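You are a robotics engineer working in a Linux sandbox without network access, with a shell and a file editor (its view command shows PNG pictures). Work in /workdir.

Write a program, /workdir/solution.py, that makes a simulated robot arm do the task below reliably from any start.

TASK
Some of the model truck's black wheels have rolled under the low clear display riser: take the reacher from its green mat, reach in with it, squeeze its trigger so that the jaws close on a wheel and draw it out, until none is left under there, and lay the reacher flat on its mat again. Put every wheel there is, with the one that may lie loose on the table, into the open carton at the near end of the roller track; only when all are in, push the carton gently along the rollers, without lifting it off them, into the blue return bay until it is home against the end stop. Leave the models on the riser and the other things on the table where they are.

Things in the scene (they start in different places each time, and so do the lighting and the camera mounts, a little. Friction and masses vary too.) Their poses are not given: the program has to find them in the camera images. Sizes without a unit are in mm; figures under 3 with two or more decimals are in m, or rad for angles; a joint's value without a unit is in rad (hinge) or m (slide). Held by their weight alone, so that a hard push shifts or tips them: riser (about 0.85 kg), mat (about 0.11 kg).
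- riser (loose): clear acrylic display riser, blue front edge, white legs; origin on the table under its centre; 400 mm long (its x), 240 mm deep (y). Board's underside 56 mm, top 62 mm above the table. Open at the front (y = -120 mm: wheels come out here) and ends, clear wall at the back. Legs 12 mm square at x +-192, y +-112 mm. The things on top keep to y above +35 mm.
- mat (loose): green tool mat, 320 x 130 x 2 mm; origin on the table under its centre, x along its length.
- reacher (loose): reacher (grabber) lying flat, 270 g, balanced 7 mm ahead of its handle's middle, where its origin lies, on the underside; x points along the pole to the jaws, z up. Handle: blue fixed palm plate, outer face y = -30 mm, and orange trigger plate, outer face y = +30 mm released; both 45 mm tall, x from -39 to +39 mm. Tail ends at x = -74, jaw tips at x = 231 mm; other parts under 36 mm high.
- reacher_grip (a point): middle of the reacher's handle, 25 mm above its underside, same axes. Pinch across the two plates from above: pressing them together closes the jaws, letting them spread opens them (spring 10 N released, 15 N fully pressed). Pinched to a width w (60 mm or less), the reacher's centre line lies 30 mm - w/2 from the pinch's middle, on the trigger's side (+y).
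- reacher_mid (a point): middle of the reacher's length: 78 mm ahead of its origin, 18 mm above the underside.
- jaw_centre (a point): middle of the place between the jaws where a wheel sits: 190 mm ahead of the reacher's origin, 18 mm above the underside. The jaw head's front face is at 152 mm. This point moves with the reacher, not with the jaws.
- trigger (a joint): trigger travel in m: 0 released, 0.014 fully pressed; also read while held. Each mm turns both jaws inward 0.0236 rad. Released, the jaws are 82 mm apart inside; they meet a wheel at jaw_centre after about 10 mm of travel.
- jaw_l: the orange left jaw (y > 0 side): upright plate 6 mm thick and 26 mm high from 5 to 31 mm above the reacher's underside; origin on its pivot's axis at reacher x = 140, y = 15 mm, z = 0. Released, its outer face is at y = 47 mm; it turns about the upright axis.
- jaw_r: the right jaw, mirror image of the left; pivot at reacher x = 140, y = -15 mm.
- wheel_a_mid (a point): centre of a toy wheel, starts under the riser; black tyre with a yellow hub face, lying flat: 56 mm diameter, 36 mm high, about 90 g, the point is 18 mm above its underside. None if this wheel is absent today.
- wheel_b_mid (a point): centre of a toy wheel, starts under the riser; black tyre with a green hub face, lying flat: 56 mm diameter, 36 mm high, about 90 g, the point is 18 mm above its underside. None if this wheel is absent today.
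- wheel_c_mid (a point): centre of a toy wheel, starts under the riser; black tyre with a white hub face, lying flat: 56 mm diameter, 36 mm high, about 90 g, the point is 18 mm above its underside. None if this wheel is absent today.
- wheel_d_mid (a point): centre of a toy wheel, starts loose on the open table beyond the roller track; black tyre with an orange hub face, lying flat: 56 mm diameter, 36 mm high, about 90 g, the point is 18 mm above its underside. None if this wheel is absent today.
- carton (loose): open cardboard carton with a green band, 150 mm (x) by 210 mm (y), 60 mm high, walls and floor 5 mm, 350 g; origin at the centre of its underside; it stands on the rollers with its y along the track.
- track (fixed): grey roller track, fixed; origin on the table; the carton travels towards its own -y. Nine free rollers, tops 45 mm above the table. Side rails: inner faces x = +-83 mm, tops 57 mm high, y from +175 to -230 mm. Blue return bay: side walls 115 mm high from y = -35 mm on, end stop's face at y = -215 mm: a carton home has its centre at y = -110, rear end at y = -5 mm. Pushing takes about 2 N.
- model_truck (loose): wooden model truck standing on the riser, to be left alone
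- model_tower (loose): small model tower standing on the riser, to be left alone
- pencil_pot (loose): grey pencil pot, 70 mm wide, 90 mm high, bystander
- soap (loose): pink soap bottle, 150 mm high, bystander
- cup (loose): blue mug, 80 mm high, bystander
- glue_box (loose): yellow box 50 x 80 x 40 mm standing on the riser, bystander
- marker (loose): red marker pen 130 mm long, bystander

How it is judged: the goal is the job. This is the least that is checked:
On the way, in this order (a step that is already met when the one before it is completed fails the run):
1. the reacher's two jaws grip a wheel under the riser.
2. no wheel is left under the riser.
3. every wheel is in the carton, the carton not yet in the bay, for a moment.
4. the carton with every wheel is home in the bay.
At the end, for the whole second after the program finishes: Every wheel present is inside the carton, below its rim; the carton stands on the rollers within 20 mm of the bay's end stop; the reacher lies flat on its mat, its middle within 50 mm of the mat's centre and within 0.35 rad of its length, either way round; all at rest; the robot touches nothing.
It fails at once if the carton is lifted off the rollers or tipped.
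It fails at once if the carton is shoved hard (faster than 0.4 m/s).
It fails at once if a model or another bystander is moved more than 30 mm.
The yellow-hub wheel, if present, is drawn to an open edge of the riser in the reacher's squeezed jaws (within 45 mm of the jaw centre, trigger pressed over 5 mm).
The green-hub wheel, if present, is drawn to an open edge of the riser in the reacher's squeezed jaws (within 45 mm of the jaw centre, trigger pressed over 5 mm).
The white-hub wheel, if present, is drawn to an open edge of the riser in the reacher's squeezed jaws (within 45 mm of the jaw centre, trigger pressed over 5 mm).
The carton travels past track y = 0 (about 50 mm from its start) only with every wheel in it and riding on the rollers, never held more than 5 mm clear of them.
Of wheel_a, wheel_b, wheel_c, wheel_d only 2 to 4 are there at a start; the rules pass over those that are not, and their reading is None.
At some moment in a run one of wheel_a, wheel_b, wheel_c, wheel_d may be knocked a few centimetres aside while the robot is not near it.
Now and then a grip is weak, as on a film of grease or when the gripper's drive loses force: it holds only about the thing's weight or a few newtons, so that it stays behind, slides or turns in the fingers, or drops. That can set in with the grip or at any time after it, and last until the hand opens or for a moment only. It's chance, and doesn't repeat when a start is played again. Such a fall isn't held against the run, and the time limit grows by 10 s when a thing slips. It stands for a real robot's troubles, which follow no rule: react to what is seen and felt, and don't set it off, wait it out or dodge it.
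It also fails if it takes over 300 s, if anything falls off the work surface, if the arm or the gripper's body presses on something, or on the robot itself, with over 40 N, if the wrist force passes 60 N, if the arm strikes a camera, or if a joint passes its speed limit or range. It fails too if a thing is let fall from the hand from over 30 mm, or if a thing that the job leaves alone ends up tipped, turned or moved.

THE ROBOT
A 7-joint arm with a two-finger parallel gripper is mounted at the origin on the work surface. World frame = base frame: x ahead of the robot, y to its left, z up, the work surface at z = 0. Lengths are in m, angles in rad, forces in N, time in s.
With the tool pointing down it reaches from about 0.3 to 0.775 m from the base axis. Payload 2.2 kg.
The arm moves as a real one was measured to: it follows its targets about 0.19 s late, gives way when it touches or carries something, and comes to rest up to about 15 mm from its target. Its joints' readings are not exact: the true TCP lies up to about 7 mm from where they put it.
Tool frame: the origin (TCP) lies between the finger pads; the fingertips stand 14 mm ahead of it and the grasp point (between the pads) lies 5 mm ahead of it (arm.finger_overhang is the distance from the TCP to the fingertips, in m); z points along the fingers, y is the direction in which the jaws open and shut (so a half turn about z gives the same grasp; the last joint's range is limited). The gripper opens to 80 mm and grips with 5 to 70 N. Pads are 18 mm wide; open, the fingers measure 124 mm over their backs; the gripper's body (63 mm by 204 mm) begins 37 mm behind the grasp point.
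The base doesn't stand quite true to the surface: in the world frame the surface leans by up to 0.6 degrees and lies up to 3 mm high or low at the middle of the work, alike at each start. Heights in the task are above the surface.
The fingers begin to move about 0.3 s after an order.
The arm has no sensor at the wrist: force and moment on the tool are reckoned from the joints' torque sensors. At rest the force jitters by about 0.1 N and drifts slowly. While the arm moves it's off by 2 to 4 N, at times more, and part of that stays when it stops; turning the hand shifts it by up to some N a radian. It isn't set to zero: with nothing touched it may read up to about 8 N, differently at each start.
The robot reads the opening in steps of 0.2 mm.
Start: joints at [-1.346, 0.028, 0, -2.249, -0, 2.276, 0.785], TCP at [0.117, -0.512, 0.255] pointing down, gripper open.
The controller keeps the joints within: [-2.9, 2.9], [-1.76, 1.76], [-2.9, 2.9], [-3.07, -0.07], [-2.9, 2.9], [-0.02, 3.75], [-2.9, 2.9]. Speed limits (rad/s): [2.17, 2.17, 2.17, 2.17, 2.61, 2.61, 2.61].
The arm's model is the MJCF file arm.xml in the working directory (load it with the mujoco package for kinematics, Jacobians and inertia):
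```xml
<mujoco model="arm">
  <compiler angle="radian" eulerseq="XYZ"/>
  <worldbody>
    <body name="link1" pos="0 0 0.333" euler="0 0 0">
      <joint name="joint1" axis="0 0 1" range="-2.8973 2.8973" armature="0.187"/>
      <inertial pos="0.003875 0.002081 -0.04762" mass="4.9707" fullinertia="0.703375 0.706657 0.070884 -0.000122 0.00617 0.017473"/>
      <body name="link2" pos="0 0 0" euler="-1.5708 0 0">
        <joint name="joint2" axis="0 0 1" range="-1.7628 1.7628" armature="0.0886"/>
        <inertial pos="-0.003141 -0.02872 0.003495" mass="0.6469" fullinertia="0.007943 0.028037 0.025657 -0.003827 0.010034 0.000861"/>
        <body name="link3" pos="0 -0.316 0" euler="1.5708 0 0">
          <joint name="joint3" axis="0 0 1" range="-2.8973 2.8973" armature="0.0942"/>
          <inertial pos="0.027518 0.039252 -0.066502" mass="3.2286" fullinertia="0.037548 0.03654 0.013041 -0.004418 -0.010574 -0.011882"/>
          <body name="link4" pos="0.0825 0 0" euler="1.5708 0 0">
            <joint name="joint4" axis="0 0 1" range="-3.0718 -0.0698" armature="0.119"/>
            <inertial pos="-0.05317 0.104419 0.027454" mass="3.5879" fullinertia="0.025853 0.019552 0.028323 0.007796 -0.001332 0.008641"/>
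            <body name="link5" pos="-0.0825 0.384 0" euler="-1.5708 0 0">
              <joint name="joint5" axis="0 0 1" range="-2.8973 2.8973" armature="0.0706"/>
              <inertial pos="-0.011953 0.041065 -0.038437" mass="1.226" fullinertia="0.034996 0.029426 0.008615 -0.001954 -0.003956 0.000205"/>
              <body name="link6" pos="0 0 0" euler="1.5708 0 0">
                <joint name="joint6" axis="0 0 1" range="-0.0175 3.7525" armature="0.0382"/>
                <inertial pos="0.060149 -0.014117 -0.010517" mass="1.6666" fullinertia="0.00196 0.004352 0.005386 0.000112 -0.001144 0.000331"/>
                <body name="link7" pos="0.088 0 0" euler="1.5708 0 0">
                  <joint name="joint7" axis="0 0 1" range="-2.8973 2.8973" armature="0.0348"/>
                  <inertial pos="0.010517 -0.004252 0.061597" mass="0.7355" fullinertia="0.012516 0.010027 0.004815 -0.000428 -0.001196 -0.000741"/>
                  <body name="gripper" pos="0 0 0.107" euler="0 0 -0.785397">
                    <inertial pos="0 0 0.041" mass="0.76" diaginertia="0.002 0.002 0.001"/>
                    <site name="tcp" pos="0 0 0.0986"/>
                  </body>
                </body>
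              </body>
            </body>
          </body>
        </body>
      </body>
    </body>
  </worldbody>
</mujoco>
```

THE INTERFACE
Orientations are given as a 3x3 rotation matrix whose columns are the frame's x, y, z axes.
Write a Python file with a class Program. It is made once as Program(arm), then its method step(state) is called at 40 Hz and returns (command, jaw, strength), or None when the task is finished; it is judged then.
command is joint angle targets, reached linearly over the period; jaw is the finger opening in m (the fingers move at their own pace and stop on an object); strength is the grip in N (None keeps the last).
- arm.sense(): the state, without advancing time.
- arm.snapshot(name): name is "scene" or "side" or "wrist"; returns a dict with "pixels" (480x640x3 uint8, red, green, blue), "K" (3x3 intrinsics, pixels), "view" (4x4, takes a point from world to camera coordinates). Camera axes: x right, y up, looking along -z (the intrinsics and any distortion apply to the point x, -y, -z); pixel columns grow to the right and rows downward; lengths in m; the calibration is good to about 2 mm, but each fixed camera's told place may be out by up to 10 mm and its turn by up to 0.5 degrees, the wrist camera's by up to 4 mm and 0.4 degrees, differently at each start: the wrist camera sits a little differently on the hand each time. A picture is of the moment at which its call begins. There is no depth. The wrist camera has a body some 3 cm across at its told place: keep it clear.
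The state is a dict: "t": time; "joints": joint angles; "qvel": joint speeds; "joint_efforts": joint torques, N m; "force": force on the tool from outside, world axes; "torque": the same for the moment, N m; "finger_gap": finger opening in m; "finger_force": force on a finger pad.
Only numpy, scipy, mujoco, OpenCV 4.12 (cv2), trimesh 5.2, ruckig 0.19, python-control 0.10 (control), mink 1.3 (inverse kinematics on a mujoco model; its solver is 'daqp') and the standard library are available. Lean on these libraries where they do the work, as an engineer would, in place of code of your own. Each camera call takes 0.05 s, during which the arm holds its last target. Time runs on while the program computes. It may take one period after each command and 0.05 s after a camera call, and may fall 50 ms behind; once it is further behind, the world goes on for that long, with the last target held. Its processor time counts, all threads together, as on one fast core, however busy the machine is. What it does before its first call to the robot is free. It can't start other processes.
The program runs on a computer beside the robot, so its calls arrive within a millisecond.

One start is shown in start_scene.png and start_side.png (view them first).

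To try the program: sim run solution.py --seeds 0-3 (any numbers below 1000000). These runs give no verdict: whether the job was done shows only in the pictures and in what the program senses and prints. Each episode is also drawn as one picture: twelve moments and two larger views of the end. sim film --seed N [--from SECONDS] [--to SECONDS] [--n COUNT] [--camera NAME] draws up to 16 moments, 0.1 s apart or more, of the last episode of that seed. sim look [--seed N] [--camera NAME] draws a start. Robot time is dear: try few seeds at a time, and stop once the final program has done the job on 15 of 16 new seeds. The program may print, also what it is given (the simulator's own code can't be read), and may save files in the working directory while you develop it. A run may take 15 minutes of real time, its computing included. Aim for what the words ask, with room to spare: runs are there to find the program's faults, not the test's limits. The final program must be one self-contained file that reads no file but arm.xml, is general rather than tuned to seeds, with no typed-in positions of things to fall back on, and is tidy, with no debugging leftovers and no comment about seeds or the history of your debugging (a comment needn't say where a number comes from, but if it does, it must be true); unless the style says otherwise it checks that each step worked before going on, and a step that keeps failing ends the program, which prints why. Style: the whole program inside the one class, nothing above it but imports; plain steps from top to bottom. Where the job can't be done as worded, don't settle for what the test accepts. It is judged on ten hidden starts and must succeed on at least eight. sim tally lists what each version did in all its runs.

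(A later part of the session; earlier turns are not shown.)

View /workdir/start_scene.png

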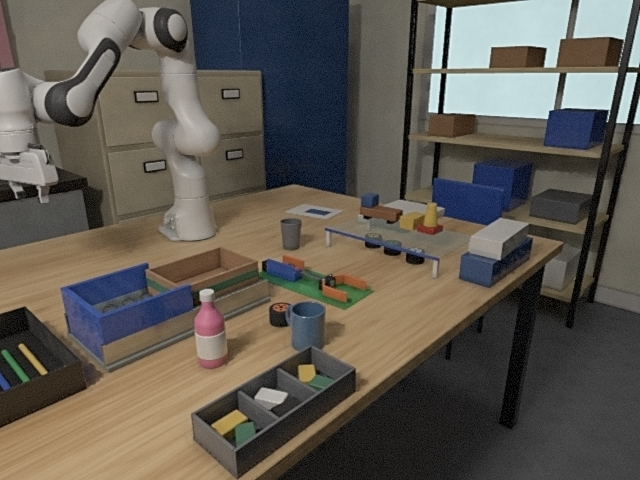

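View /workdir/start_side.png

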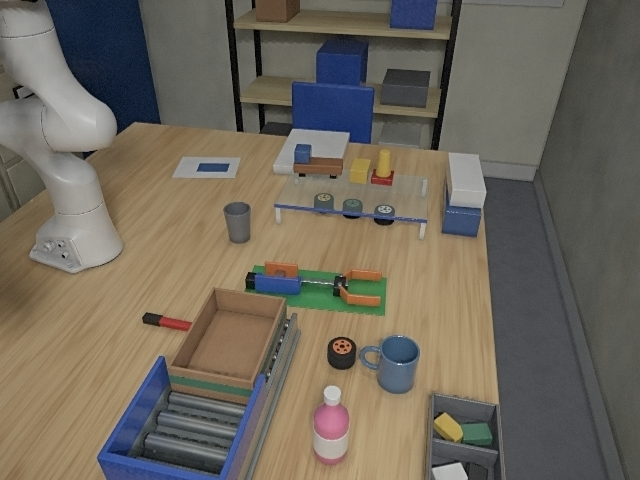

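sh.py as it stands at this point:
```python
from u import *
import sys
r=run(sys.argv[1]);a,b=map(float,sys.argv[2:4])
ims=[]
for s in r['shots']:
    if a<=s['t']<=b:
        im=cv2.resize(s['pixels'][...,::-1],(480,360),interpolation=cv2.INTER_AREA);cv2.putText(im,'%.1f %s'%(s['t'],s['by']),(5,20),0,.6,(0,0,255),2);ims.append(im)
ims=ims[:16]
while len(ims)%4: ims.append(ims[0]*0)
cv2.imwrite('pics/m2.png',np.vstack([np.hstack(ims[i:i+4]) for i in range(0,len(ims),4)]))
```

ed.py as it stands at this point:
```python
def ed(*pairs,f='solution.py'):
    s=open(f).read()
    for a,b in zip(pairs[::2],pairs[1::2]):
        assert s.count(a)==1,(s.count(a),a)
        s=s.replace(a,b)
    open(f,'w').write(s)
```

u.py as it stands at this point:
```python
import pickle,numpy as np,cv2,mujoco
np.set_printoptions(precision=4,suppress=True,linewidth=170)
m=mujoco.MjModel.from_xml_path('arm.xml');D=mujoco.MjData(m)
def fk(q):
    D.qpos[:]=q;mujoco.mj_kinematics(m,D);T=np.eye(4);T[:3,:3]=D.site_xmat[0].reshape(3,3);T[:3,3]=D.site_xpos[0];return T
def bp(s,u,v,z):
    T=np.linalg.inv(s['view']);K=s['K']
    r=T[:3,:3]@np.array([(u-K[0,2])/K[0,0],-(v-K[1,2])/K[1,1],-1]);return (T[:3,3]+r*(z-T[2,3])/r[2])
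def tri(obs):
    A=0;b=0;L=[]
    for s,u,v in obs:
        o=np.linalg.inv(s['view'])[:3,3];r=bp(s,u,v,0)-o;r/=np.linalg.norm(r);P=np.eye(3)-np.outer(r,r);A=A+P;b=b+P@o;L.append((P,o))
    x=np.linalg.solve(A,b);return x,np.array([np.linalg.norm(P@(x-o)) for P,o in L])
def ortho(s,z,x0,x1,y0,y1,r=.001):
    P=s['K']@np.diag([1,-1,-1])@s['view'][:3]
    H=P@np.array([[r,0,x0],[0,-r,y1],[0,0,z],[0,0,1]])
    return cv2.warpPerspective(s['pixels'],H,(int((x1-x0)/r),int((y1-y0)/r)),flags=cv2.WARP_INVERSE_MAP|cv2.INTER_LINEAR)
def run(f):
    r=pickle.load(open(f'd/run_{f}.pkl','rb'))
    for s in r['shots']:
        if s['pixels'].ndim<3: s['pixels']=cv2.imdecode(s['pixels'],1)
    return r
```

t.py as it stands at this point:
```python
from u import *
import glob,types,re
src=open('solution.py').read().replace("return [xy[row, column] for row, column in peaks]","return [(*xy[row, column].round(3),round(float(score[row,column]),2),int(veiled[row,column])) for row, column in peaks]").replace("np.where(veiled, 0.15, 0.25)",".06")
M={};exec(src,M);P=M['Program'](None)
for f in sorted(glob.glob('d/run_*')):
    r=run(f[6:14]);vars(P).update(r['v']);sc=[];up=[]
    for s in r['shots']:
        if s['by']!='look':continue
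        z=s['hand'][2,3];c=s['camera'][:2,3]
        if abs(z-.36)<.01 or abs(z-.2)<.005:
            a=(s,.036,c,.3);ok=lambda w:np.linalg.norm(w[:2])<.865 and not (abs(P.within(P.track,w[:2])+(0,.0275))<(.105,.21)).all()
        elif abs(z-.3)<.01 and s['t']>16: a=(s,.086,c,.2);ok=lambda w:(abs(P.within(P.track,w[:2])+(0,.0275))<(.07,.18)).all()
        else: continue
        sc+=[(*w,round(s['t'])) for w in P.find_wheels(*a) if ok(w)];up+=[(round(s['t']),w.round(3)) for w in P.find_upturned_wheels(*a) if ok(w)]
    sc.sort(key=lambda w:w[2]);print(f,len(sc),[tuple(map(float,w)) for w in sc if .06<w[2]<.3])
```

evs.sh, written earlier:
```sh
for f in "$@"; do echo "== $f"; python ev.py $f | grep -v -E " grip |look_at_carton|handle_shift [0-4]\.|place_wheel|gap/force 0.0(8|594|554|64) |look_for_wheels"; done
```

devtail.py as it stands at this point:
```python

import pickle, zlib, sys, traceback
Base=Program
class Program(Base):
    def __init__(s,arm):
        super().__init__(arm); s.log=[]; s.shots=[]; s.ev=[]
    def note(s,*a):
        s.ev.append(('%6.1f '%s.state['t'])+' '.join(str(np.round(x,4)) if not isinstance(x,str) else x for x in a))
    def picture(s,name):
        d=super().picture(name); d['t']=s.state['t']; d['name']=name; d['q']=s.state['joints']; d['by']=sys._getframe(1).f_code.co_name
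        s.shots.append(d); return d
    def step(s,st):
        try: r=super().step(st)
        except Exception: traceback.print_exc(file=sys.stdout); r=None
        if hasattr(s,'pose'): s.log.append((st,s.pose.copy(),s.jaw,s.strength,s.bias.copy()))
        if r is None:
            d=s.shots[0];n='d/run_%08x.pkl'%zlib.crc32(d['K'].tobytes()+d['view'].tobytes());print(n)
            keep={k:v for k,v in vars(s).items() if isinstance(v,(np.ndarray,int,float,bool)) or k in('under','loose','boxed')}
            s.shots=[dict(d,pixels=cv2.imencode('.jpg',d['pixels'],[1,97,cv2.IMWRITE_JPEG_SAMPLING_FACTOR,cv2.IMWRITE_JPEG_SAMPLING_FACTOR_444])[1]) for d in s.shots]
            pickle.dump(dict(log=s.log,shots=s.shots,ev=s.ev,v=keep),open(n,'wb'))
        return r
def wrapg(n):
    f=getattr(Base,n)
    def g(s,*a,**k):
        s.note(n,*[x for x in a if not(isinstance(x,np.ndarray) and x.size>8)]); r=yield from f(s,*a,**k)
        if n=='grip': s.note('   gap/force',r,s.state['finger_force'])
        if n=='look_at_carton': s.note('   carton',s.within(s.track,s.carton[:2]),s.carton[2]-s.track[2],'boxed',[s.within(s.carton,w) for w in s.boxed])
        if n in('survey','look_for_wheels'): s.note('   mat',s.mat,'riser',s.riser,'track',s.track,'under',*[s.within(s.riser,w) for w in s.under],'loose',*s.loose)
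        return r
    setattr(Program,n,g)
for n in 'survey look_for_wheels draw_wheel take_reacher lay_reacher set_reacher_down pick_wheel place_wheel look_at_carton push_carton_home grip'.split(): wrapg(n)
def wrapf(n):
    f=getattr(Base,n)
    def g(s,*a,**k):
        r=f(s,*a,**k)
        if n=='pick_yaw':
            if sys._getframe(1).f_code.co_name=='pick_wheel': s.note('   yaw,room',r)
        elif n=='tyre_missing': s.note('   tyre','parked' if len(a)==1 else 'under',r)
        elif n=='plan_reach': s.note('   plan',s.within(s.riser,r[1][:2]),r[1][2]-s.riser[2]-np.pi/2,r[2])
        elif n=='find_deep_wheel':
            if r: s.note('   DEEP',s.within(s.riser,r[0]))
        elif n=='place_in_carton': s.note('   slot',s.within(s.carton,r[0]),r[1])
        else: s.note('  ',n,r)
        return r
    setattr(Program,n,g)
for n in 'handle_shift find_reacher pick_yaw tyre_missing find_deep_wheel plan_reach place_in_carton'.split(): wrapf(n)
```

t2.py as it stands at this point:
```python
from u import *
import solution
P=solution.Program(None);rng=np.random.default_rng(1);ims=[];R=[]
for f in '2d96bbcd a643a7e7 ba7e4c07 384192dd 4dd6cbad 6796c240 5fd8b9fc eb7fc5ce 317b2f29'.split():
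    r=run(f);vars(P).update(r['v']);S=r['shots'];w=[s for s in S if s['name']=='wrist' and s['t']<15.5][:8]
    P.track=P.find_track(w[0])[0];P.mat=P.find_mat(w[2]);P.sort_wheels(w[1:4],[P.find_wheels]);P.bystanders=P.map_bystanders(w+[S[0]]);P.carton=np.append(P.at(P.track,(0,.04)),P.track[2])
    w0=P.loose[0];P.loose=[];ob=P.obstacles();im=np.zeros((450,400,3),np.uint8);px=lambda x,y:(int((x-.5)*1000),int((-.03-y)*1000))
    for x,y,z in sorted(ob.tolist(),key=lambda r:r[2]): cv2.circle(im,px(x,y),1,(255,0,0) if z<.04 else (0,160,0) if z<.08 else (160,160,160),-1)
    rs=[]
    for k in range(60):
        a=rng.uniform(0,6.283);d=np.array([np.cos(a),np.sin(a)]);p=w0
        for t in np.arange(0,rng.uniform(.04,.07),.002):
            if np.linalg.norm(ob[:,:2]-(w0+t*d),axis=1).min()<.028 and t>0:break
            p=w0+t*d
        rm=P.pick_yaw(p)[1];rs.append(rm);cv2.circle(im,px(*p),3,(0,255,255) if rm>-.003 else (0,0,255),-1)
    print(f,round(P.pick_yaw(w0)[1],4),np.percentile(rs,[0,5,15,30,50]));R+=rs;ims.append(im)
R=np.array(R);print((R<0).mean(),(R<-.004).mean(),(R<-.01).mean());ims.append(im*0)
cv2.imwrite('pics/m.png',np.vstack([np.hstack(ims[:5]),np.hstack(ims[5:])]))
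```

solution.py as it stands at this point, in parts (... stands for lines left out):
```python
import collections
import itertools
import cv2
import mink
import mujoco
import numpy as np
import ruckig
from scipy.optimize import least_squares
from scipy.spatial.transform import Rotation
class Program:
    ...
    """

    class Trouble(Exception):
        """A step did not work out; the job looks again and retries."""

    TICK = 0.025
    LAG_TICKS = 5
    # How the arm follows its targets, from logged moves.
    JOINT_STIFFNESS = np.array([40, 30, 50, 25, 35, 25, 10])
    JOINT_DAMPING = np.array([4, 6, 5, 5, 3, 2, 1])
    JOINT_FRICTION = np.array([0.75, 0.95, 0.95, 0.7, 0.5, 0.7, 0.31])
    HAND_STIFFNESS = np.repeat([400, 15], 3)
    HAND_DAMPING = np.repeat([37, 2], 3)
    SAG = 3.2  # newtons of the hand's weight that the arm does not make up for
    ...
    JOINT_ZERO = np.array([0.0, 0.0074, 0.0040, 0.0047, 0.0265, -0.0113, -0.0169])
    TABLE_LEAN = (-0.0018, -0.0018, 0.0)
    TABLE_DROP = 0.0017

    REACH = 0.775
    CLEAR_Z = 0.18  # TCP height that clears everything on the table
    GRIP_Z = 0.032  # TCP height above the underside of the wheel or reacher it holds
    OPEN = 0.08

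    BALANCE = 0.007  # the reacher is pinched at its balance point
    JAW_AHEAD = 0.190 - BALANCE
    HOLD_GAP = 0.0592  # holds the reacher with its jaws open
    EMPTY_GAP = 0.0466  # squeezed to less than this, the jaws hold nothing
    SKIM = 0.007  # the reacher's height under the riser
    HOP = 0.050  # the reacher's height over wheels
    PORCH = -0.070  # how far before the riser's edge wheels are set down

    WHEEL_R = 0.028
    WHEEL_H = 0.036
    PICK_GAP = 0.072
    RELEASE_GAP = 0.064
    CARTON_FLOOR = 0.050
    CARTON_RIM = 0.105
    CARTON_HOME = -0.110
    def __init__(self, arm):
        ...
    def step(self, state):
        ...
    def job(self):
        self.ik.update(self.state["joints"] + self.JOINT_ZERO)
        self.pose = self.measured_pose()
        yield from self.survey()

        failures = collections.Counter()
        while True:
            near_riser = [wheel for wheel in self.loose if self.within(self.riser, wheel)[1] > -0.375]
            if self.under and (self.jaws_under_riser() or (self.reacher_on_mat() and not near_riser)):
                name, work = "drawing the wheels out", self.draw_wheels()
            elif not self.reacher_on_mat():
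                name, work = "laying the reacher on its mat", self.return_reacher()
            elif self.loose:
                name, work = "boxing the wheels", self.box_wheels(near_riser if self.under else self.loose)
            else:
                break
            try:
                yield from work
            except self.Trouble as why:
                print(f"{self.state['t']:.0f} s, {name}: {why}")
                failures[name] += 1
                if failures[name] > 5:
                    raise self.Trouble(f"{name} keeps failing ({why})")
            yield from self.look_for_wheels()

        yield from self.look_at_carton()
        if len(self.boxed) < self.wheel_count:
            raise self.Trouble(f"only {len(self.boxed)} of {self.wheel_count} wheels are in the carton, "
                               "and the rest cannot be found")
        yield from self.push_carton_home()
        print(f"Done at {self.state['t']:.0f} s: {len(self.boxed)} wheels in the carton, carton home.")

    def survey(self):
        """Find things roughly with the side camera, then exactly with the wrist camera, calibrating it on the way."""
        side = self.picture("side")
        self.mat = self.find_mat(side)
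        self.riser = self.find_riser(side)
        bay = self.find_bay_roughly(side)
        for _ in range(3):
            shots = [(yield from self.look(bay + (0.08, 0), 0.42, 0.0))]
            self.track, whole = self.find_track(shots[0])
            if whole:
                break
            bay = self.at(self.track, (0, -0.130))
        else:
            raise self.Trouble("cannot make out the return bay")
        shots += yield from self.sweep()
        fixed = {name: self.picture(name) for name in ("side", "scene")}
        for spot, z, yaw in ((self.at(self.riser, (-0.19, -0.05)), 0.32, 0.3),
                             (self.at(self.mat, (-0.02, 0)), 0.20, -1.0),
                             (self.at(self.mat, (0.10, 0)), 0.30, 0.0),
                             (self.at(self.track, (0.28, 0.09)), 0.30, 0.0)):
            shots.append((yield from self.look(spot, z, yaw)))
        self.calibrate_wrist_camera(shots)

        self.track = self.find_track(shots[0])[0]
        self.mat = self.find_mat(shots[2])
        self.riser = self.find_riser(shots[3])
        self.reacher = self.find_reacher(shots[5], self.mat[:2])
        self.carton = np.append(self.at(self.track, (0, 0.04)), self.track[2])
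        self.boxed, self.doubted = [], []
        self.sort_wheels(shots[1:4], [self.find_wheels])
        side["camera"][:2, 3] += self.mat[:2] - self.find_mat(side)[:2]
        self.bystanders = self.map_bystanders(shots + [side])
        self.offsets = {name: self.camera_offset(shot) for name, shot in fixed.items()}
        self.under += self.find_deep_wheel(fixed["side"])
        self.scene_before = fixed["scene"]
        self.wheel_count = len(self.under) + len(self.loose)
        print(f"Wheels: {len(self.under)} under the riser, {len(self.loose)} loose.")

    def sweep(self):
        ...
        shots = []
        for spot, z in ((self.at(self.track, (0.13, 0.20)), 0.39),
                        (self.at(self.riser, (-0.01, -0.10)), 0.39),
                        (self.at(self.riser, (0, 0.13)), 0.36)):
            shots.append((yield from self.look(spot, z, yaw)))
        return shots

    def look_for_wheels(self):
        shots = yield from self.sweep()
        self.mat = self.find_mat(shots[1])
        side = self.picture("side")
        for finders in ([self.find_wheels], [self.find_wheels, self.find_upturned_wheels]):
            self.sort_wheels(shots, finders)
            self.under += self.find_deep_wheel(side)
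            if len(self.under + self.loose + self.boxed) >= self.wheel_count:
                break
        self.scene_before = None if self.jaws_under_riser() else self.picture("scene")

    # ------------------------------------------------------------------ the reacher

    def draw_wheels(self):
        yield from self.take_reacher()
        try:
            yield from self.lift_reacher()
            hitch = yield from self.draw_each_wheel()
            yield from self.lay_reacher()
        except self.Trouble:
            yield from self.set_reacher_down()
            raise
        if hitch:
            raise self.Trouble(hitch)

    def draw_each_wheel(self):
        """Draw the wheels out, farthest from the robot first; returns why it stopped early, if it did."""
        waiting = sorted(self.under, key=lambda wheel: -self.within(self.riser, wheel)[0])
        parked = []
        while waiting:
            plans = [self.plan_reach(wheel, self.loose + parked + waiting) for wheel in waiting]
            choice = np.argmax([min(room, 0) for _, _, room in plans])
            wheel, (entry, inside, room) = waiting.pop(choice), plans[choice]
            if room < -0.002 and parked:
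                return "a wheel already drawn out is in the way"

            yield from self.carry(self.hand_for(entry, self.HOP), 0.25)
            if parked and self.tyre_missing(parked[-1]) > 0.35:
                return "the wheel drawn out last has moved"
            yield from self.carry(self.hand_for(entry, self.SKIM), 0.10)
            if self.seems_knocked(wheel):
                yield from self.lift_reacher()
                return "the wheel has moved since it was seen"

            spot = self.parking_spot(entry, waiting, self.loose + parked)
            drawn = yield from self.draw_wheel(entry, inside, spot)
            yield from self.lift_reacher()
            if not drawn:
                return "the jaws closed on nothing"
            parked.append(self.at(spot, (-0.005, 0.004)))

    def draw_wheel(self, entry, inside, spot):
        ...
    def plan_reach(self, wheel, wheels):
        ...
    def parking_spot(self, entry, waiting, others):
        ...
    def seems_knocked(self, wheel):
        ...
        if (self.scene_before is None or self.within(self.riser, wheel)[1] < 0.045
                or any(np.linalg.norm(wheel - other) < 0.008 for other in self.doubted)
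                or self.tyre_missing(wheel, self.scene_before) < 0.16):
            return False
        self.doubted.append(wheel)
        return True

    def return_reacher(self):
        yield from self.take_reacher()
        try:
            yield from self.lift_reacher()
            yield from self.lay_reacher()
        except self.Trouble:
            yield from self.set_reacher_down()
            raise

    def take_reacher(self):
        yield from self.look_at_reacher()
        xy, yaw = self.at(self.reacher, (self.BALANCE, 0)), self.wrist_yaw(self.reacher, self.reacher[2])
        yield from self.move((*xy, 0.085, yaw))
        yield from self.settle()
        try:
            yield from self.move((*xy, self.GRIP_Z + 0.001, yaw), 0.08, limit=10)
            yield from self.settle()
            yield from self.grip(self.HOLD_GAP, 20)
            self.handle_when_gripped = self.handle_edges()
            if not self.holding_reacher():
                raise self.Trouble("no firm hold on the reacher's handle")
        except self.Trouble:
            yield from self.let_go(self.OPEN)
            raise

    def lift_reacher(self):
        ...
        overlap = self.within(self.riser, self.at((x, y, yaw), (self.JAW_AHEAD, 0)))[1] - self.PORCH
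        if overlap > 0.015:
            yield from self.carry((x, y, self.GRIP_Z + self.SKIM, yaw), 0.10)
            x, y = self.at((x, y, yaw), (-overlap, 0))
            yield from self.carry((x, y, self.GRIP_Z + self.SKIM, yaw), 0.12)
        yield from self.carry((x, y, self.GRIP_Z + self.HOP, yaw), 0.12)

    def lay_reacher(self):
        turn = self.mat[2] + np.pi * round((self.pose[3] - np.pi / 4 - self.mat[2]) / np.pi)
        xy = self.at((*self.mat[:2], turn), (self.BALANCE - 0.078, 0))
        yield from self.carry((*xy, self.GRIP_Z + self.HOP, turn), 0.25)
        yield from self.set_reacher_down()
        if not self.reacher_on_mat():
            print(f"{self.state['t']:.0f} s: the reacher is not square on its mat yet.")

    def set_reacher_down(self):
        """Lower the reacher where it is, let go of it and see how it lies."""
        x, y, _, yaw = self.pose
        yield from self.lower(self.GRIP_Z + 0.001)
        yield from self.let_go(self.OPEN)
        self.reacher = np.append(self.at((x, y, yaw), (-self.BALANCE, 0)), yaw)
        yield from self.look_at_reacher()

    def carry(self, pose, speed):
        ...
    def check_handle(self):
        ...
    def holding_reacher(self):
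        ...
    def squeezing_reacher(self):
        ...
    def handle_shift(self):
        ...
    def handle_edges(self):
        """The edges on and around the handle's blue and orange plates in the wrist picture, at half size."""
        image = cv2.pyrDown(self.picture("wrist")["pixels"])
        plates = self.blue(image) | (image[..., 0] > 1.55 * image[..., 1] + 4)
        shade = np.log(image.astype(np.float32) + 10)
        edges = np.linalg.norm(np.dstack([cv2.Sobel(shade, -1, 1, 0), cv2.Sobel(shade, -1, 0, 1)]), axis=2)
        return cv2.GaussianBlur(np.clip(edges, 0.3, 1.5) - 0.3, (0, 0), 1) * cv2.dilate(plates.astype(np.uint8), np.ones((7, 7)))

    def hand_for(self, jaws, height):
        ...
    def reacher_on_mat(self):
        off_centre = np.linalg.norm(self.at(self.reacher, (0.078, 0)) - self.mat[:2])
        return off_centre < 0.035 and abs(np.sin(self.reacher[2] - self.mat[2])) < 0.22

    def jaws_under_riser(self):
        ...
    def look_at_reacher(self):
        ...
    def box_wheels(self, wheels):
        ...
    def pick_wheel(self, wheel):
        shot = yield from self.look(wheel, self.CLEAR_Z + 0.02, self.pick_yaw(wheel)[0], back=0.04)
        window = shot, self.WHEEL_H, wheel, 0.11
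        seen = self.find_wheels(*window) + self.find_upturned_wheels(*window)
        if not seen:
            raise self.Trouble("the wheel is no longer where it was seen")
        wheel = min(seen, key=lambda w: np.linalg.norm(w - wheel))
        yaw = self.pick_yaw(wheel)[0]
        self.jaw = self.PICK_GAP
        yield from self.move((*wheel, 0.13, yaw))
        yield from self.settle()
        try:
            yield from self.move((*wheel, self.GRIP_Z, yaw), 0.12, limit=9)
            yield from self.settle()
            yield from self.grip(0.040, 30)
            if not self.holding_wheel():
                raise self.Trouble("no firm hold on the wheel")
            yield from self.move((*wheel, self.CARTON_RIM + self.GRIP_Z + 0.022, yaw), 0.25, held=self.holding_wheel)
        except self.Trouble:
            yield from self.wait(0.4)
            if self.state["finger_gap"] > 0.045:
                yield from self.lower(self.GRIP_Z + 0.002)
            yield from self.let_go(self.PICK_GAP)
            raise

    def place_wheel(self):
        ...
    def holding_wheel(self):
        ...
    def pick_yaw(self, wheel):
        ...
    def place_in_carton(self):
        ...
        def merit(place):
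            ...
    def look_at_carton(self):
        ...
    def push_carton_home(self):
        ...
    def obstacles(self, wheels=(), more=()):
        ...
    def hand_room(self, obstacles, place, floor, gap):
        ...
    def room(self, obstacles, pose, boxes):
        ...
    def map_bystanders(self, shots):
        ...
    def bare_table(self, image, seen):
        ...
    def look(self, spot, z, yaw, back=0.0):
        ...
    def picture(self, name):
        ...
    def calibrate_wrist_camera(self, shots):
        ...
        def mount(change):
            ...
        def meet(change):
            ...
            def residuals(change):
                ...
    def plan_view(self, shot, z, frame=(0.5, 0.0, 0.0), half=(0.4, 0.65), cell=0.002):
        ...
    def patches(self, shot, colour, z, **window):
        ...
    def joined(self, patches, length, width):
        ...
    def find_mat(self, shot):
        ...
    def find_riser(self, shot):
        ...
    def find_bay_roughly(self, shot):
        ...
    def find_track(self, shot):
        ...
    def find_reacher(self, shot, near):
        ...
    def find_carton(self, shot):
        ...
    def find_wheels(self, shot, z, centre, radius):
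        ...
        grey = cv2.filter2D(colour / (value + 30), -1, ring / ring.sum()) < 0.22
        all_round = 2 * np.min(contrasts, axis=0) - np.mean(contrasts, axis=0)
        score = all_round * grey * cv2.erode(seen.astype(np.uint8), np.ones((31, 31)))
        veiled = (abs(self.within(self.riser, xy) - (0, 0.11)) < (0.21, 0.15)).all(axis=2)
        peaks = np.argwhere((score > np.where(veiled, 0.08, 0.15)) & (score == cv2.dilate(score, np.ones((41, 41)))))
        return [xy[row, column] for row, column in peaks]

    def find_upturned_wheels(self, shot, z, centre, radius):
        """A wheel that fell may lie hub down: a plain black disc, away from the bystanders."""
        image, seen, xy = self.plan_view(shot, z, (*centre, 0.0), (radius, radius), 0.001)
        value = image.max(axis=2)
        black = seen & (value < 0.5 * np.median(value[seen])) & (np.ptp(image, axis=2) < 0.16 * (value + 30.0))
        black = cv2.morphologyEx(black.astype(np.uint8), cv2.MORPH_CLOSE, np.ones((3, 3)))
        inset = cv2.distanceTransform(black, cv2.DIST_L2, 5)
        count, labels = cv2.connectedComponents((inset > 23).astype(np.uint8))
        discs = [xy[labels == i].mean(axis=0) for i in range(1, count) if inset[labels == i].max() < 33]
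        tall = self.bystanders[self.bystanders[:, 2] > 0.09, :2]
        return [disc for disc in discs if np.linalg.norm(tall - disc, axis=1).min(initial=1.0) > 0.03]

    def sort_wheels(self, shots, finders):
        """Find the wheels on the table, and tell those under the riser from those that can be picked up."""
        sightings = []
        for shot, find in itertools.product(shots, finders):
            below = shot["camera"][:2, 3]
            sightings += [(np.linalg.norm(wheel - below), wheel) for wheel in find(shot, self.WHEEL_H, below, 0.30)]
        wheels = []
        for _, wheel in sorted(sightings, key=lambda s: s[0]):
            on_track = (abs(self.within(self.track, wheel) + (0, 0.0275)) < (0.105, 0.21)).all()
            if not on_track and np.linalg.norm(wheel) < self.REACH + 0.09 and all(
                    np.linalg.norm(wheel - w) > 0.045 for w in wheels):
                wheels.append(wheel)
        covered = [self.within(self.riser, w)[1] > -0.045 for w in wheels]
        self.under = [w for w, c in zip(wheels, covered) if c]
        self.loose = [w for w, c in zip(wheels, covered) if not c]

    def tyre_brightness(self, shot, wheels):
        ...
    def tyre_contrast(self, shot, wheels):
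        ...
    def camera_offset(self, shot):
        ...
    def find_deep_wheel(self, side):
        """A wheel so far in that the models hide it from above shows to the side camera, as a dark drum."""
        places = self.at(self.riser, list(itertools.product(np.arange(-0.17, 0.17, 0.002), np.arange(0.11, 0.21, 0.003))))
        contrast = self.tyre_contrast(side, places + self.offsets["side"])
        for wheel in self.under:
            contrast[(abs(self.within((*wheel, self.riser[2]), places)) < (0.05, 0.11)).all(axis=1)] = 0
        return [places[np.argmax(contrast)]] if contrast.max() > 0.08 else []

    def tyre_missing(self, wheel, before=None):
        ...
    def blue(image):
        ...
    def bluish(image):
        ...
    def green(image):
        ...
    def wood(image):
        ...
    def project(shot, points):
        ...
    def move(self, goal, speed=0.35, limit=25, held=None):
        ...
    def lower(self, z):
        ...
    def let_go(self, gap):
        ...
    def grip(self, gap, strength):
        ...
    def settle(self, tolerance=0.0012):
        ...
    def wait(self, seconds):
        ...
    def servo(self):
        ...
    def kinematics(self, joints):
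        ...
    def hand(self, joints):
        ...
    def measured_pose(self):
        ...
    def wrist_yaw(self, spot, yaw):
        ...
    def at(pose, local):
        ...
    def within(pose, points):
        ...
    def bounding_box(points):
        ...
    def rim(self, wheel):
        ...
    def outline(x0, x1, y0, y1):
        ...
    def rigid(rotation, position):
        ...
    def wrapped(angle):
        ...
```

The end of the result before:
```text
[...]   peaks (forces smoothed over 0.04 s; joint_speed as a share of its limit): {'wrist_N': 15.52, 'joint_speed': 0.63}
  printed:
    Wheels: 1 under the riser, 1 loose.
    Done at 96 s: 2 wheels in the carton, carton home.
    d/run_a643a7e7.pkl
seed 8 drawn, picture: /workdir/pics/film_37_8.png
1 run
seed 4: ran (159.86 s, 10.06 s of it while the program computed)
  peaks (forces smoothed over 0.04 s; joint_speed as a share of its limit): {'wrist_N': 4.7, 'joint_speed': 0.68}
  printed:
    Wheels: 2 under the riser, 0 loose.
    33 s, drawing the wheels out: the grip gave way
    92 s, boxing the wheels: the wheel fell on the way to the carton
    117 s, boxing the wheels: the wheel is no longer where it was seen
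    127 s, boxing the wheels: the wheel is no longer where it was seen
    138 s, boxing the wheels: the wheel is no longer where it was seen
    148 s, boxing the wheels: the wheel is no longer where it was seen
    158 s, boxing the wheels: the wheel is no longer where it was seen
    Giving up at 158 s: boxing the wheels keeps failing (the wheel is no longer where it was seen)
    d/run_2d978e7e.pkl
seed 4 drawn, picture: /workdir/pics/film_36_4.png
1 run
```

```bash
cd /workdir; bash evs.sh 2d978e7e | sed -n 34,50p; python sh.py 2d978e7e 112 118; sed -n 440,640p solution.py
```

View /workdir/pics/m2.png

```text
  97.5    mat [ 0.5962 -0.0295 -0.0167] riser [0.61   0.2296 0.0284] track [ 0.475  -0.3192 -0.0294] under loose [0.6054 0.1539] [ 0.5319 -0.0967]
 101.2    carton [0.    0.034] 0.0 boxed []
 101.2 pick_wheel [0.6054 0.1539]
 101.2    yaw,room [-1.351   0.0219]
 103.6    yaw,room [-1.3495  0.0207]
 108.1    slot [-0.034 -0.042] -0.0294
 114.7    carton [0.    0.035] 0.0 boxed [[-0.0338 -0.043 ]]
 114.7 pick_wheel [ 0.5319 -0.0967]
 114.7    yaw,room [1.5202 0.0218]
 121.2    mat [ 0.5962 -0.0295 -0.0164] riser [0.61   0.2296 0.0284] track [ 0.475  -0.3192 -0.0294] under loose [ 0.5319 -0.0965]
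 125.0    carton [0.    0.035] 0.0 boxed [[-0.0337 -0.044 ]]
 125.0 pick_wheel [ 0.5319 -0.0965]
 125.0    yaw,room [1.5205 0.0217]
 131.6    mat [ 0.5962 -0.0295 -0.0164] riser [0.61   0.2296 0.0284] track [ 0.475  -0.3192 -0.0294] under loose [ 0.5317 -0.0965]
 135.6    carton [0.    0.035] 0.0 boxed [[-0.0338 -0.043 ]]
 135.6 pick_wheel [ 0.5317 -0.0965]
 135.6    yaw,room [1.5204 0.0217]
        return self.state["finger_gap"] > 0.050 and self.state["finger_force"] > 12

    def pick_yaw(self, wheel):
        """The turn of the hand that leaves room all round for picking a wheel up, and that room."""
        board_and_reacher = [(self.at(self.riser, self.outline(-0.200, 0.200, 0.0, 0.240)), 0.062),
                             (self.at(self.reacher, self.outline(-0.074, 0.150, -0.030, 0.030)), 0.047),
                             (self.at(self.reacher, self.outline(0.150, 0.231, -0.047, 0.047)), 0.033)]
        obstacles = self.obstacles([other for other in self.loose if other is not wheel], board_and_reacher)
        obstacles = obstacles[np.linalg.norm(obstacles[:, :2] - wheel, axis=1) < 0.15]
        bearing = np.arctan2(wheel[1], wheel[0])
        yaws = bearing + np.arange(-1.8, 3.0, 0.05)
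        room = np.array([self.hand_room(obstacles, (*wheel, yaw), 0.0, self.PICK_GAP) for yaw in yaws])
        best = np.argmax(np.minimum(room, 0.02) - 0.002 * abs(yaws - self.track[2]))
        return yaws[best], room[best]

    def place_in_carton(self):
        """A free place for the next wheel, as near as may be to one of four that leave room for the rest."""
        walls = self.obstacles()
        walls = walls[np.linalg.norm(walls[:, :2] - self.carton[:2], axis=1) < 0.18]
        slots = np.array([(-0.034, -0.042), (0.034, -0.042), (-0.034, 0.042), (0.034, 0.042)])
        others = itertools.product(np.linspace(-0.038, 0.038, 17), np.linspace(-0.068, 0.068, 35))

        def merit(place):
            room = min(0.004, self.hand_room(walls, place, self.CARTON_FLOOR, self.RELEASE_GAP))
            for wheel in self.boxed:
                offset = abs(self.within(place, wheel))
                finger = np.linalg.norm(np.maximum(offset - (0.011, self.RELEASE_GAP / 2 + 0.015), 0))
                # A finger that comes down on a neighbour only means a short drop, so it counts for less.
                room = min(room, np.linalg.norm(offset) - 2 * self.WHEEL_R, max(finger - self.WHEEL_R, 0))
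            return round(room - 0.02 * np.linalg.norm(slots - self.within(self.carton, place[:2]), axis=1).min(), 6)

        best = max((np.append(self.at(self.carton, spot), self.carton[2] + turn)
                    for spot in [*slots, *others] for turn in (0.0, np.pi / 2)), key=merit)
        return best[:2], best[2]

    def look_at_carton(self):
        shot = yield from self.look(self.at(self.carton, (0.045, 0)), 0.30, self.track[2])
        self.carton = self.find_carton(shot)
        window = shot, self.CARTON_FLOOR + self.WHEEL_H, self.carton[:2], 0.15
        seen = self.find_wheels(*window) + self.find_upturned_wheels(*window)
        self.boxed = [w for w in seen if np.all(abs(self.within(self.carton, w)) < (0.07, 0.10))]

    def push_carton_home(self):
        """Push on the carton's rear wall with both fingers until the end stop is felt, then check by eye."""
        yaw, z = self.track[2] + np.pi / 2, 0.093
        behind = 0.105 + 0.010  # the carton's half length and the fingers' half width
        for _ in range(3):
            start = self.at(self.track, (0, self.within(self.track, self.carton[:2])[1] + behind + 0.02))
            goal = self.at(self.track, (0, self.CARTON_HOME + behind - 0.008))
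            self.jaw = 0.04
            yield from self.move((*start, 0.15, yaw))
            yield from self.lower(z)
            try:
                yield from self.move((*goal, z, yaw), 0.045, limit=8)
                yield from self.wait(0.3)
            except self.Trouble:
                pass
            x, y = self.at((*self.measured_pose()[:2], yaw), (0.015, 0))
            yield from self.move((x, y, z, yaw), 0.05)
            yield from self.move((x, y, self.CLEAR_Z, yaw))
            self.carton[:2] = self.at((x, y, yaw), (-behind - 0.015, 0))
            yield from self.look_at_carton()
            if self.within(self.track, self.carton[:2])[1] < self.CARTON_HOME + 0.008:
                return
        raise self.Trouble("the carton will not go home")

    # ------------------------------------------------------------------ room for the hand

    def obstacles(self, wheels=(), more=()):
        """Points (x, y, height) on the carton, track and bystanders, these wheels, and more (outline, height)."""
        parts = [(self.at(self.carton, self.outline(-0.070, 0.070, -0.100, 0.100)), self.CARTON_RIM),
                 (self.at(self.carton, self.outline(-0.075, 0.075, -0.105, 0.105)), self.CARTON_RIM),
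                 (self.at(self.track, self.outline(-0.095, 0.095, -0.230, 0.175)), 0.057),
                 (self.at(self.track, self.outline(0.083, 0.092, -0.225, -0.035)), 0.118),
                 (self.at(self.track, self.outline(-0.092, -0.083, -0.225, -0.035)), 0.118), *more]
        parts += [(self.rim(wheel), self.WHEEL_H) for wheel in wheels]
        return np.vstack([self.bystanders] + [np.c_[xy, np.full(len(xy), top)] for xy, top in parts])

    def hand_room(self, obstacles, place, floor, gap):
        """The least sideways room around the hand when it is down on a wheel that lies at the given height."""
        fingers_and_body = ((-0.011, 0.011, gap / 2 + 0.016, floor + 0.014),
                            (-0.012, 0.012, gap / 2 + 0.021, floor + 0.045),
                            (-0.032, 0.032, 0.102, floor + 0.060))
        camera = (*self.at(place, self.mount[:2, 3] * (1, -1)), place[2])
        return min(self.room(obstacles, place, fingers_and_body),
                   self.room(obstacles, camera, [(-0.018, 0.018, 0.018, floor + 0.088)]))

    def room(self, obstacles, pose, boxes):
        """The least sideways room around boxes (back, front, half width, underside) laid along a pose's x."""
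        x, y = self.within(pose, obstacles[:, :2]).T
        return min(np.max([back - x, x - front, abs(y) - half], axis=0)[obstacles[:, 2] > underside].min(initial=1.0)
                   for back, front, half, underside in boxes)

    def map_bystanders(self, shots):
        """Points (x, y, height) on the other things: places in the air that no picture sees the table through."""
        found, below = [], True
        for level in (0.025, 0.062, 0.092):
            views = [self.plan_view(shot, level, cell=0.003) for shot in shots]
            seen = np.array([view[1] for view in views])
            table = np.array([self.bare_table(image, visible) for image, visible, _ in views])
            solid = (seen.sum(axis=0) >= 2) & ~table.any(axis=0)
            solid = cv2.morphologyEx((solid & below).astype(np.uint8), cv2.MORPH_OPEN, np.ones((3, 3)))
            below = cv2.dilate(solid, np.ones((5, 5))) > 0
            xy = views[0][2][solid > 0]
            known = ((abs(self.within(self.mat, xy)) < (0.19, 0.085)).all(axis=1)
                     | (abs(self.within(self.track, xy)) < (0.122, 0.24)).all(axis=1)
                     | (abs(self.within(self.riser, xy) - (0, 0.15)) < (0.21, 0.17)).all(axis=1))
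            for wheel in self.loose:
                known |= np.linalg.norm(xy - wheel, axis=1) < self.WHEEL_R + 0.008
            found.append(np.c_[xy[~known], np.full((~known).sum(), level)])
        return np.vstack(found)

    def bare_table(self, image, seen):
        """Wood, lit or in shadow. Shiny things mirror the wood too, but both darker and greyer than it."""
        wood, red = seen & self.wood(image), image[..., 0] * seen
        lit = red > 0.66 * cv2.dilate(cv2.medianBlur(red, 7), np.ones((31, 31)))
        warmth = red / (image[..., 2] + 1.0)
        table = wood & (lit | (warmth > 0.96 * np.median(warmth[wood])))
        return cv2.erode(table.astype(np.uint8), np.ones((2, 2)))

    # ------------------------------------------------------------------ seeing

    def look(self, spot, z, yaw, back=0.0):
        """Take a wrist picture with the camera above a spot (or `back` beyond it), the TCP at height z."""
        yaw = self.wrist_yaw(spot, yaw)
        xy = self.at((*spot, yaw), (back - 0.071, -0.019))
        xy *= min(1.0, (self.REACH - 0.15 * z) / np.linalg.norm(xy))
        self.jaw = self.OPEN
        yield from self.move((*xy, z, yaw))
        yield from self.settle(0.006)
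        return self.picture("wrist")

    def picture(self, name):
        hand = self.hand(self.arm.sense()["joints"])
        told_hand = self.kinematics(self.arm.sense()["joints"])
        shot = self.arm.snapshot(name)
        told_camera = np.linalg.inv(shot["view"])
        if name != "wrist":
            return dict(shot, camera=self.base @ told_camera)
        if self.mount is None:
            self.mount = np.linalg.inv(told_hand) @ told_camera
        return dict(shot, hand=hand, camera=hand @ self.mount)

    def calibrate_wrist_camera(self, shots):
        """Adjust the camera's place on the hand until the rays to matching features meet, most of them on the table."""
        sift = cv2.SIFT_create(900, contrastThreshold=0.01, edgeThreshold=8, enable_precise_upscale=True)
        features = []
        for shot in shots:
            keys, descriptors = sift.detectAndCompute(cv2.cvtColor(shot["pixels"][:345], cv2.COLOR_RGB2GRAY), None)
            rays = np.c_[cv2.KeyPoint_convert(keys), np.ones(len(keys))] @ np.linalg.inv(shot["K"]).T * (1, -1, -1)
            features.append((rays / np.linalg.norm(rays, axis=1, keepdims=True), descriptors))
        pairs = [(i, j, features[i][0][best.queryIdx], features[j][0][best.trainIdx])
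                 for i, j in itertools.combinations(range(len(shots)), 2)
                 for best, second in cv2.BFMatcher().knnMatch(features[i][1], features[j][1], k=2)
                 if best.distance < 0.75 * second.distance]
        first, second, rays_a, rays_b = map(np.array, zip(*pairs))
        hands = np.array([shot["hand"] for shot in shots])

        def mount(change):
            return self.mount @ self.rigid(Rotation.from_rotvec(change[3:]), change[:3])

        def meet(change):
            cameras = hands @ mount(change)
            a = np.einsum("nij,nj->ni", cameras[first, :3, :3], rays_a)
            b = np.einsum("nij,nj->ni", cameras[second, :3, :3], rays_b)
            baseline = cameras[second, :3, 3] - cameras[first, :3, 3]
            normal = np.cross(a, b)
            sine = np.linalg.norm(normal, axis=1) + 1e-9
            height = cameras[first, 2, 3] + a[:, 2] * (np.cross(baseline, b) * normal).sum(axis=1) / sine ** 2
            return (normal * baseline).sum(axis=1) / sine, height, sine

        spread, change = np.array([0.002] * 3 + [0.004] * 3), np.zeros(6)
        for noise, slab in ((0.002, 0.0), (0.0007, 0.006), (0.0004, 0.003)):
            miss, height, sine = meet(change)
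            good = (abs(miss) < 5 * noise) & (height > -0.02) & (height < 0.15) & (sine > 0.1)
            on_table = good & (abs(height) < slab)

            def residuals(change):
                miss, height, sine = meet(change)
                r = np.r_[miss[good], (height * sine)[on_table]] / noise
                return np.r_[np.sign(r) * np.sqrt(np.log1p(r * r)), change / spread]

            change = least_squares(residuals, change, x_scale=spread, ftol=1e-4).x
        self.mount = mount(change)
        for shot in shots:
            shot["camera"] = shot["hand"] @ self.mount

    def plan_view(self, shot, z, frame=(0.5, 0.0, 0.0), half=(0.4, 0.65), cell=0.002):
        """The picture laid on the level plane at height z: its colours, which cells are seen, and their (x, y)."""
        u, v = np.meshgrid(*(np.arange(-h, h + cell / 2, cell) for h in half))
        xy = self.at(frame, np.dstack([u, v]))
        pixel = self.project(shot, np.dstack([xy, np.full(u.shape, z)])).astype(np.float32)
        image = cv2.remap(shot["pixels"], pixel, None, cv2.INTER_LINEAR, borderMode=cv2.BORDER_REPLICATE)
        last_row = 345 if "hand" in shot else 479  # the fingers fill the bottom of the wrist picture
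        return image, ((pixel >= 0) & (pixel <= (639, last_row))).all(axis=2), xy

    def patches(self, shot, colour, z, **window):
        """The connected patches of a colour within the arm's reach, each as an array of (x, y)."""
        image, seen, xy = self.plan_view(shot, z, **window)
        mask = colour(image) & seen & (np.linalg.norm(xy, axis=2) < self.REACH + 0.09)
        count, labels, stats, _ = cv2.connectedComponentsWithStats(cv2.dilate(mask.astype(np.uint8), np.ones((3, 3))))
```

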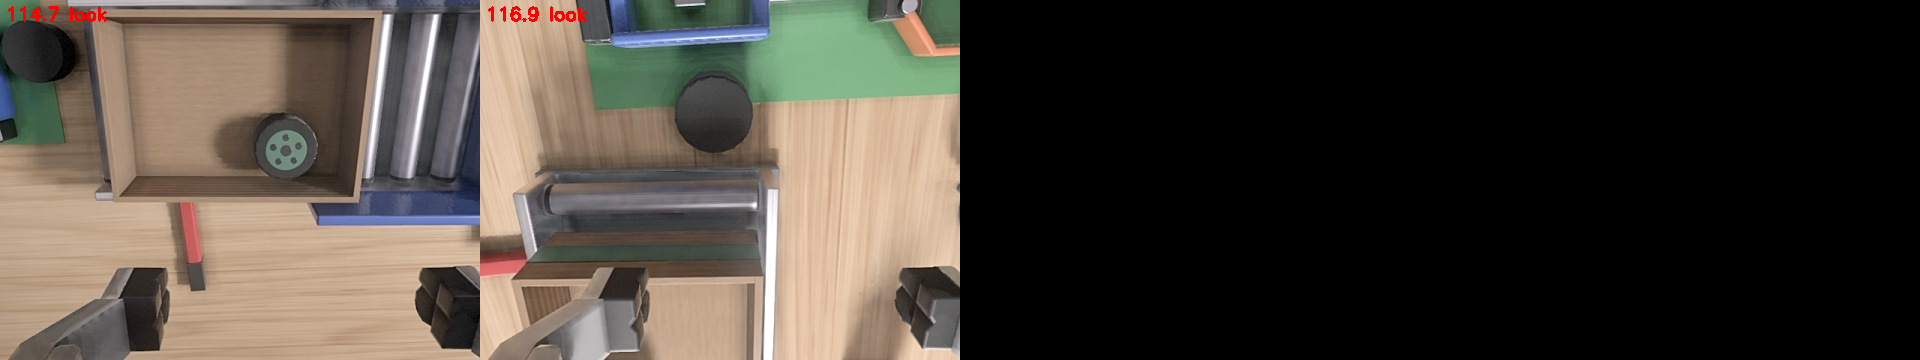

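```bash
cd /workdir; python - <<'E'
from ed import ed
s=open('solution.py').read()
def seg(a,b): i=s.index(a);return s[i:s.index(b,i)]
ed("(value < 0.5 * np.median(value[seen]))","(value < 0.62 * np.percentile(value[seen], 80))",
'''        window = shot, self.WHEEL_H, wheel, 0.11
        seen = self.find_wheels(*window) + self.find_upturned_wheels(*window)
''','''        seen = self.find_wheels_either_way_up(shot, self.WHEEL_H, wheel, 0.11)
''',
'''        window = shot, self.CARTON_FLOOR + self.WHEEL_H, self.carton[:2], 0.15
        seen = self.find_wheels(*window) + self.find_upturned_wheels(*window)
''','''        seen = self.find_wheels_either_way_up(shot, self.CARTON_FLOOR + self.WHEEL_H, self.carton[:2], 0.15)
''',
'''    def find_upturned_wheels(self, shot, z, centre, radius):
        """A wheel that fell may lie hub down: a plain black disc, away from the bystanders."""
''','''    def find_wheels_either_way_up(self, shot, z, centre, radius):
        """A wheel that fell may lie hub down: a plain black disc, away from the bystanders."""
        hub_up = self.find_wheels(shot, z, centre, radius)
''',
'''        tall = self.bystanders[self.bystanders[:, 2] > 0.09, :2]
        return [disc for disc in discs if np.linalg.norm(tall - disc, axis=1).min(initial=1.0) > 0.03]
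''','''        taken = np.vstack([self.bystanders[self.bystanders[:, 2] > 0.09, :2], *hub_up])
        return hub_up + [disc for disc in discs if np.linalg.norm(taken - disc, axis=1).min(initial=1.0) > 0.03]
''',
"def sort_wheels(self, shots, finders):","def sort_wheels(self, shots, find):","for shot, find in itertools.product(shots, finders):","for shot in shots:",
"[self.find_wheels])","self.find_wheels)",
'''        for finders in ([self.find_wheels], [self.find_wheels, self.find_upturned_wheels]):
            self.sort_wheels(shots, finders)''','''        for find in (self.find_wheels, self.find_wheels_either_way_up):
            self.sort_wheels(shots, find)''',
'''    def look_for_wheels(self):
''','''    def look_for_wheels(self):
        """Look the table over afresh, and for upturned wheels too if one is missing."""
''',
'"drawing the wheels out", self.draw_wheels()','"drawing the wheels out", self.use_reacher(self.under)',
"self.return_reacher()","self.use_reacher([])",
seg("    def draw_wheels(self):","    def draw_each_wheel"),'''    def use_reacher(self, wheels):
        """Take the reacher from where it lies, draw these wheels out with it, and lay it on its mat."""
        yield from self.take_reacher()
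        try:
            yield from self.lift_reacher()
            hitch = yield from self.draw_each_wheel(wheels)
            yield from self.carry(self.hand_over_mat(), 0.25)
        except self.Trouble:
            yield from self.set_reacher_down()
            raise
        yield from self.set_reacher_down()
        if hitch or not self.reacher_on_mat():
            raise self.Trouble(hitch or "the reacher is not square on its mat")

''',
"def draw_each_wheel(self):","def draw_each_wheel(self, wheels):","sorted(self.under, key=lambda wheel: -self","sorted(wheels, key=lambda wheel: -self",
seg("    def return_reacher(self):","    def take_reacher"),"",
seg("    def lay_reacher(self):","    def set_reacher_down"),'''    def hand_over_mat(self):
        """The hand pose that holds the reacher's middle over the mat's, its jaws away from the robot."""
        xy = self.at(self.mat, (self.BALANCE - self.MIDDLE, 0))
        return (*xy, self.GRIP_Z + self.HOP, self.mat[2])

''',
"self.at(self.reacher, (0.078, 0))","self.at(self.reacher, (self.MIDDLE, 0))",
"    JAW_AHEAD = 0.190 - BALANCE\n","    MIDDLE = 0.078\n    JAW_AHEAD = 0.190 - BALANCE  # from the pinch to the jaw centre\n",
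"self.at(self.track, (0, 0.04)), self.track[2])","self.at(self.track, (0, 0.05)), self.track[2])  # where to look for it",
'''        return cv2.GaussianBlur(np.clip(edges, 0.3, 1.5) - 0.3, (0, 0), 1) * cv2.dilate(plates.astype(np.uint8), np.ones((7, 7)))
''','''        edges = cv2.GaussianBlur(np.clip(edges, 0.3, 1.5) - 0.3, (0, 0), 1)
        return edges * cv2.dilate(plates.astype(np.uint8), np.ones((7, 7)))
''',
'''        places = self.at(self.riser, list(itertools.product(np.arange(-0.17, 0.17, 0.002), np.arange(0.11, 0.21, 0.003))))
''','''        grid = itertools.product(np.arange(-0.17, 0.17, 0.002), np.arange(0.11, 0.21, 0.003))
        places = self.at(self.riser, list(grid))
''',
'''        hand = self.hand(self.arm.sense()["joints"])
        told_hand = self.kinematics(self.arm.sense()["joints"])
''','''        """A snapshot, with the camera's pose in the table's frame."""
        joints = self.arm.sense()["joints"]
''',
'''np.linalg.inv(told_hand) @ told_camera
''','''np.linalg.inv(self.kinematics(joints)) @ told_camera
        hand = self.hand(joints)
''',
'''            except self.Trouble:
                pass
            x, y''','''            except self.Trouble:
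                pass  # the end stop
            x, y''',
"    PORCH = -0.070  # how far before the riser's edge wheels are set down","    PORCH = -0.070  # where wheels are left, as depth under the riser's edge",
"    # How the arm follows its targets, from logged moves.","    # A spring model of how the arm follows its targets, checked against logged moves.")
ed("take_reacher lay_reacher","take_reacher",f='devtail.py')
E
sed -i 's/\[P.find_wheels\]/P.find_wheels/' t2.py; awk 'length>120{print FILENAME": "FNR}' solution.py
cat > t.py <<'E'
from u import *
import glob,solution
P=solution.Program(None)
for f in sorted(glob.glob('d/run_*')):
    r=run(f[6:14]);vars(P).update(r['v']);up=[]
    for s in r['shots']:
        if s['by']!='look' or s['t']<16:continue
        z=s['hand'][2,3];c=s['camera'][:2,3]
        if z>.35 or abs(z-.2)<.005:
            a=(s,.036,c,.3 if z>.3 else .13);ok=lambda w:np.linalg.norm(w[:2])<.865 and not (abs(P.within(P.track,w[:2])+(0,.0275))<(.105,.21)).all()
        elif abs(z-.3)<.01: a=(s,.086,c,.15);ok=lambda w:(abs(P.within((*(c+(-.045,0)),P.track[2]),w[:2]))<(.07,.1)).all()
        else: continue
        up+=[(round(s['t']),round(z,2),*w.round(3).tolist()) for w in P.find_wheels_either_way_up(*a)[len(P.find_wheels(*a)):] if ok(w)]
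    print(f,[tuple(map(float,x)) for x in up])
E
python t.py
```

```text
d/run_2d96bbcd.pkl []
d/run_2d978e7e.pkl [(95.0, 0.39, 0.532, -0.097), (96.0, 0.39, 0.532, -0.09), (117.0, 0.2, 0.53, -0.095), (118.0, 0.39, 0.532, -0.097), (120.0, 0.39, 0.531, -0.089), (127.0, 0.2, 0.53, -0.095), (129.0, 0.39, 0.532, -0.097), (130.0, 0.39, 0.531, -0.089), (138.0, 0.2, 0.53, -0.095), (139.0, 0.39, 0.532, -0.097), (141.0, 0.39, 0.531, -0.089), (148.0, 0.2, 0.53, -0.095), (149.0, 0.39, 0.532, -0.097), (151.0, 0.39, 0.532, -0.089), (158.0, 0.2, 0.53, -0.095)]
d/run_317b2f29.pkl []
d/run_384192dd.pkl []
d/run_4dd6cbad.pkl [(79.0, 0.36, 0.331, 0.145), (79.0, 0.36, 0.334, 0.151)]
d/run_5fd8b9fc.pkl [(45.0, 0.36, 0.306, 0.113), (80.0, 0.36, 0.306, 0.113)]
d/run_6796c240.pkl [(48.0, 0.36, 0.307, 0.142), (70.0, 0.36, 0.307, 0.141), (103.0, 0.36, 0.308, 0.141)]
d/run_a643a7e7.pkl []
d/run_ba7e4c07.pkl []
d/run_eb7fc5ce.pkl [(35.0, 0.36, 0.309, 0.137), (65.0, 0.36, 0.309, 0.138), (87.0, 0.36, 0.309, 0.137)]
d/run_f1fec16d.pkl []
```

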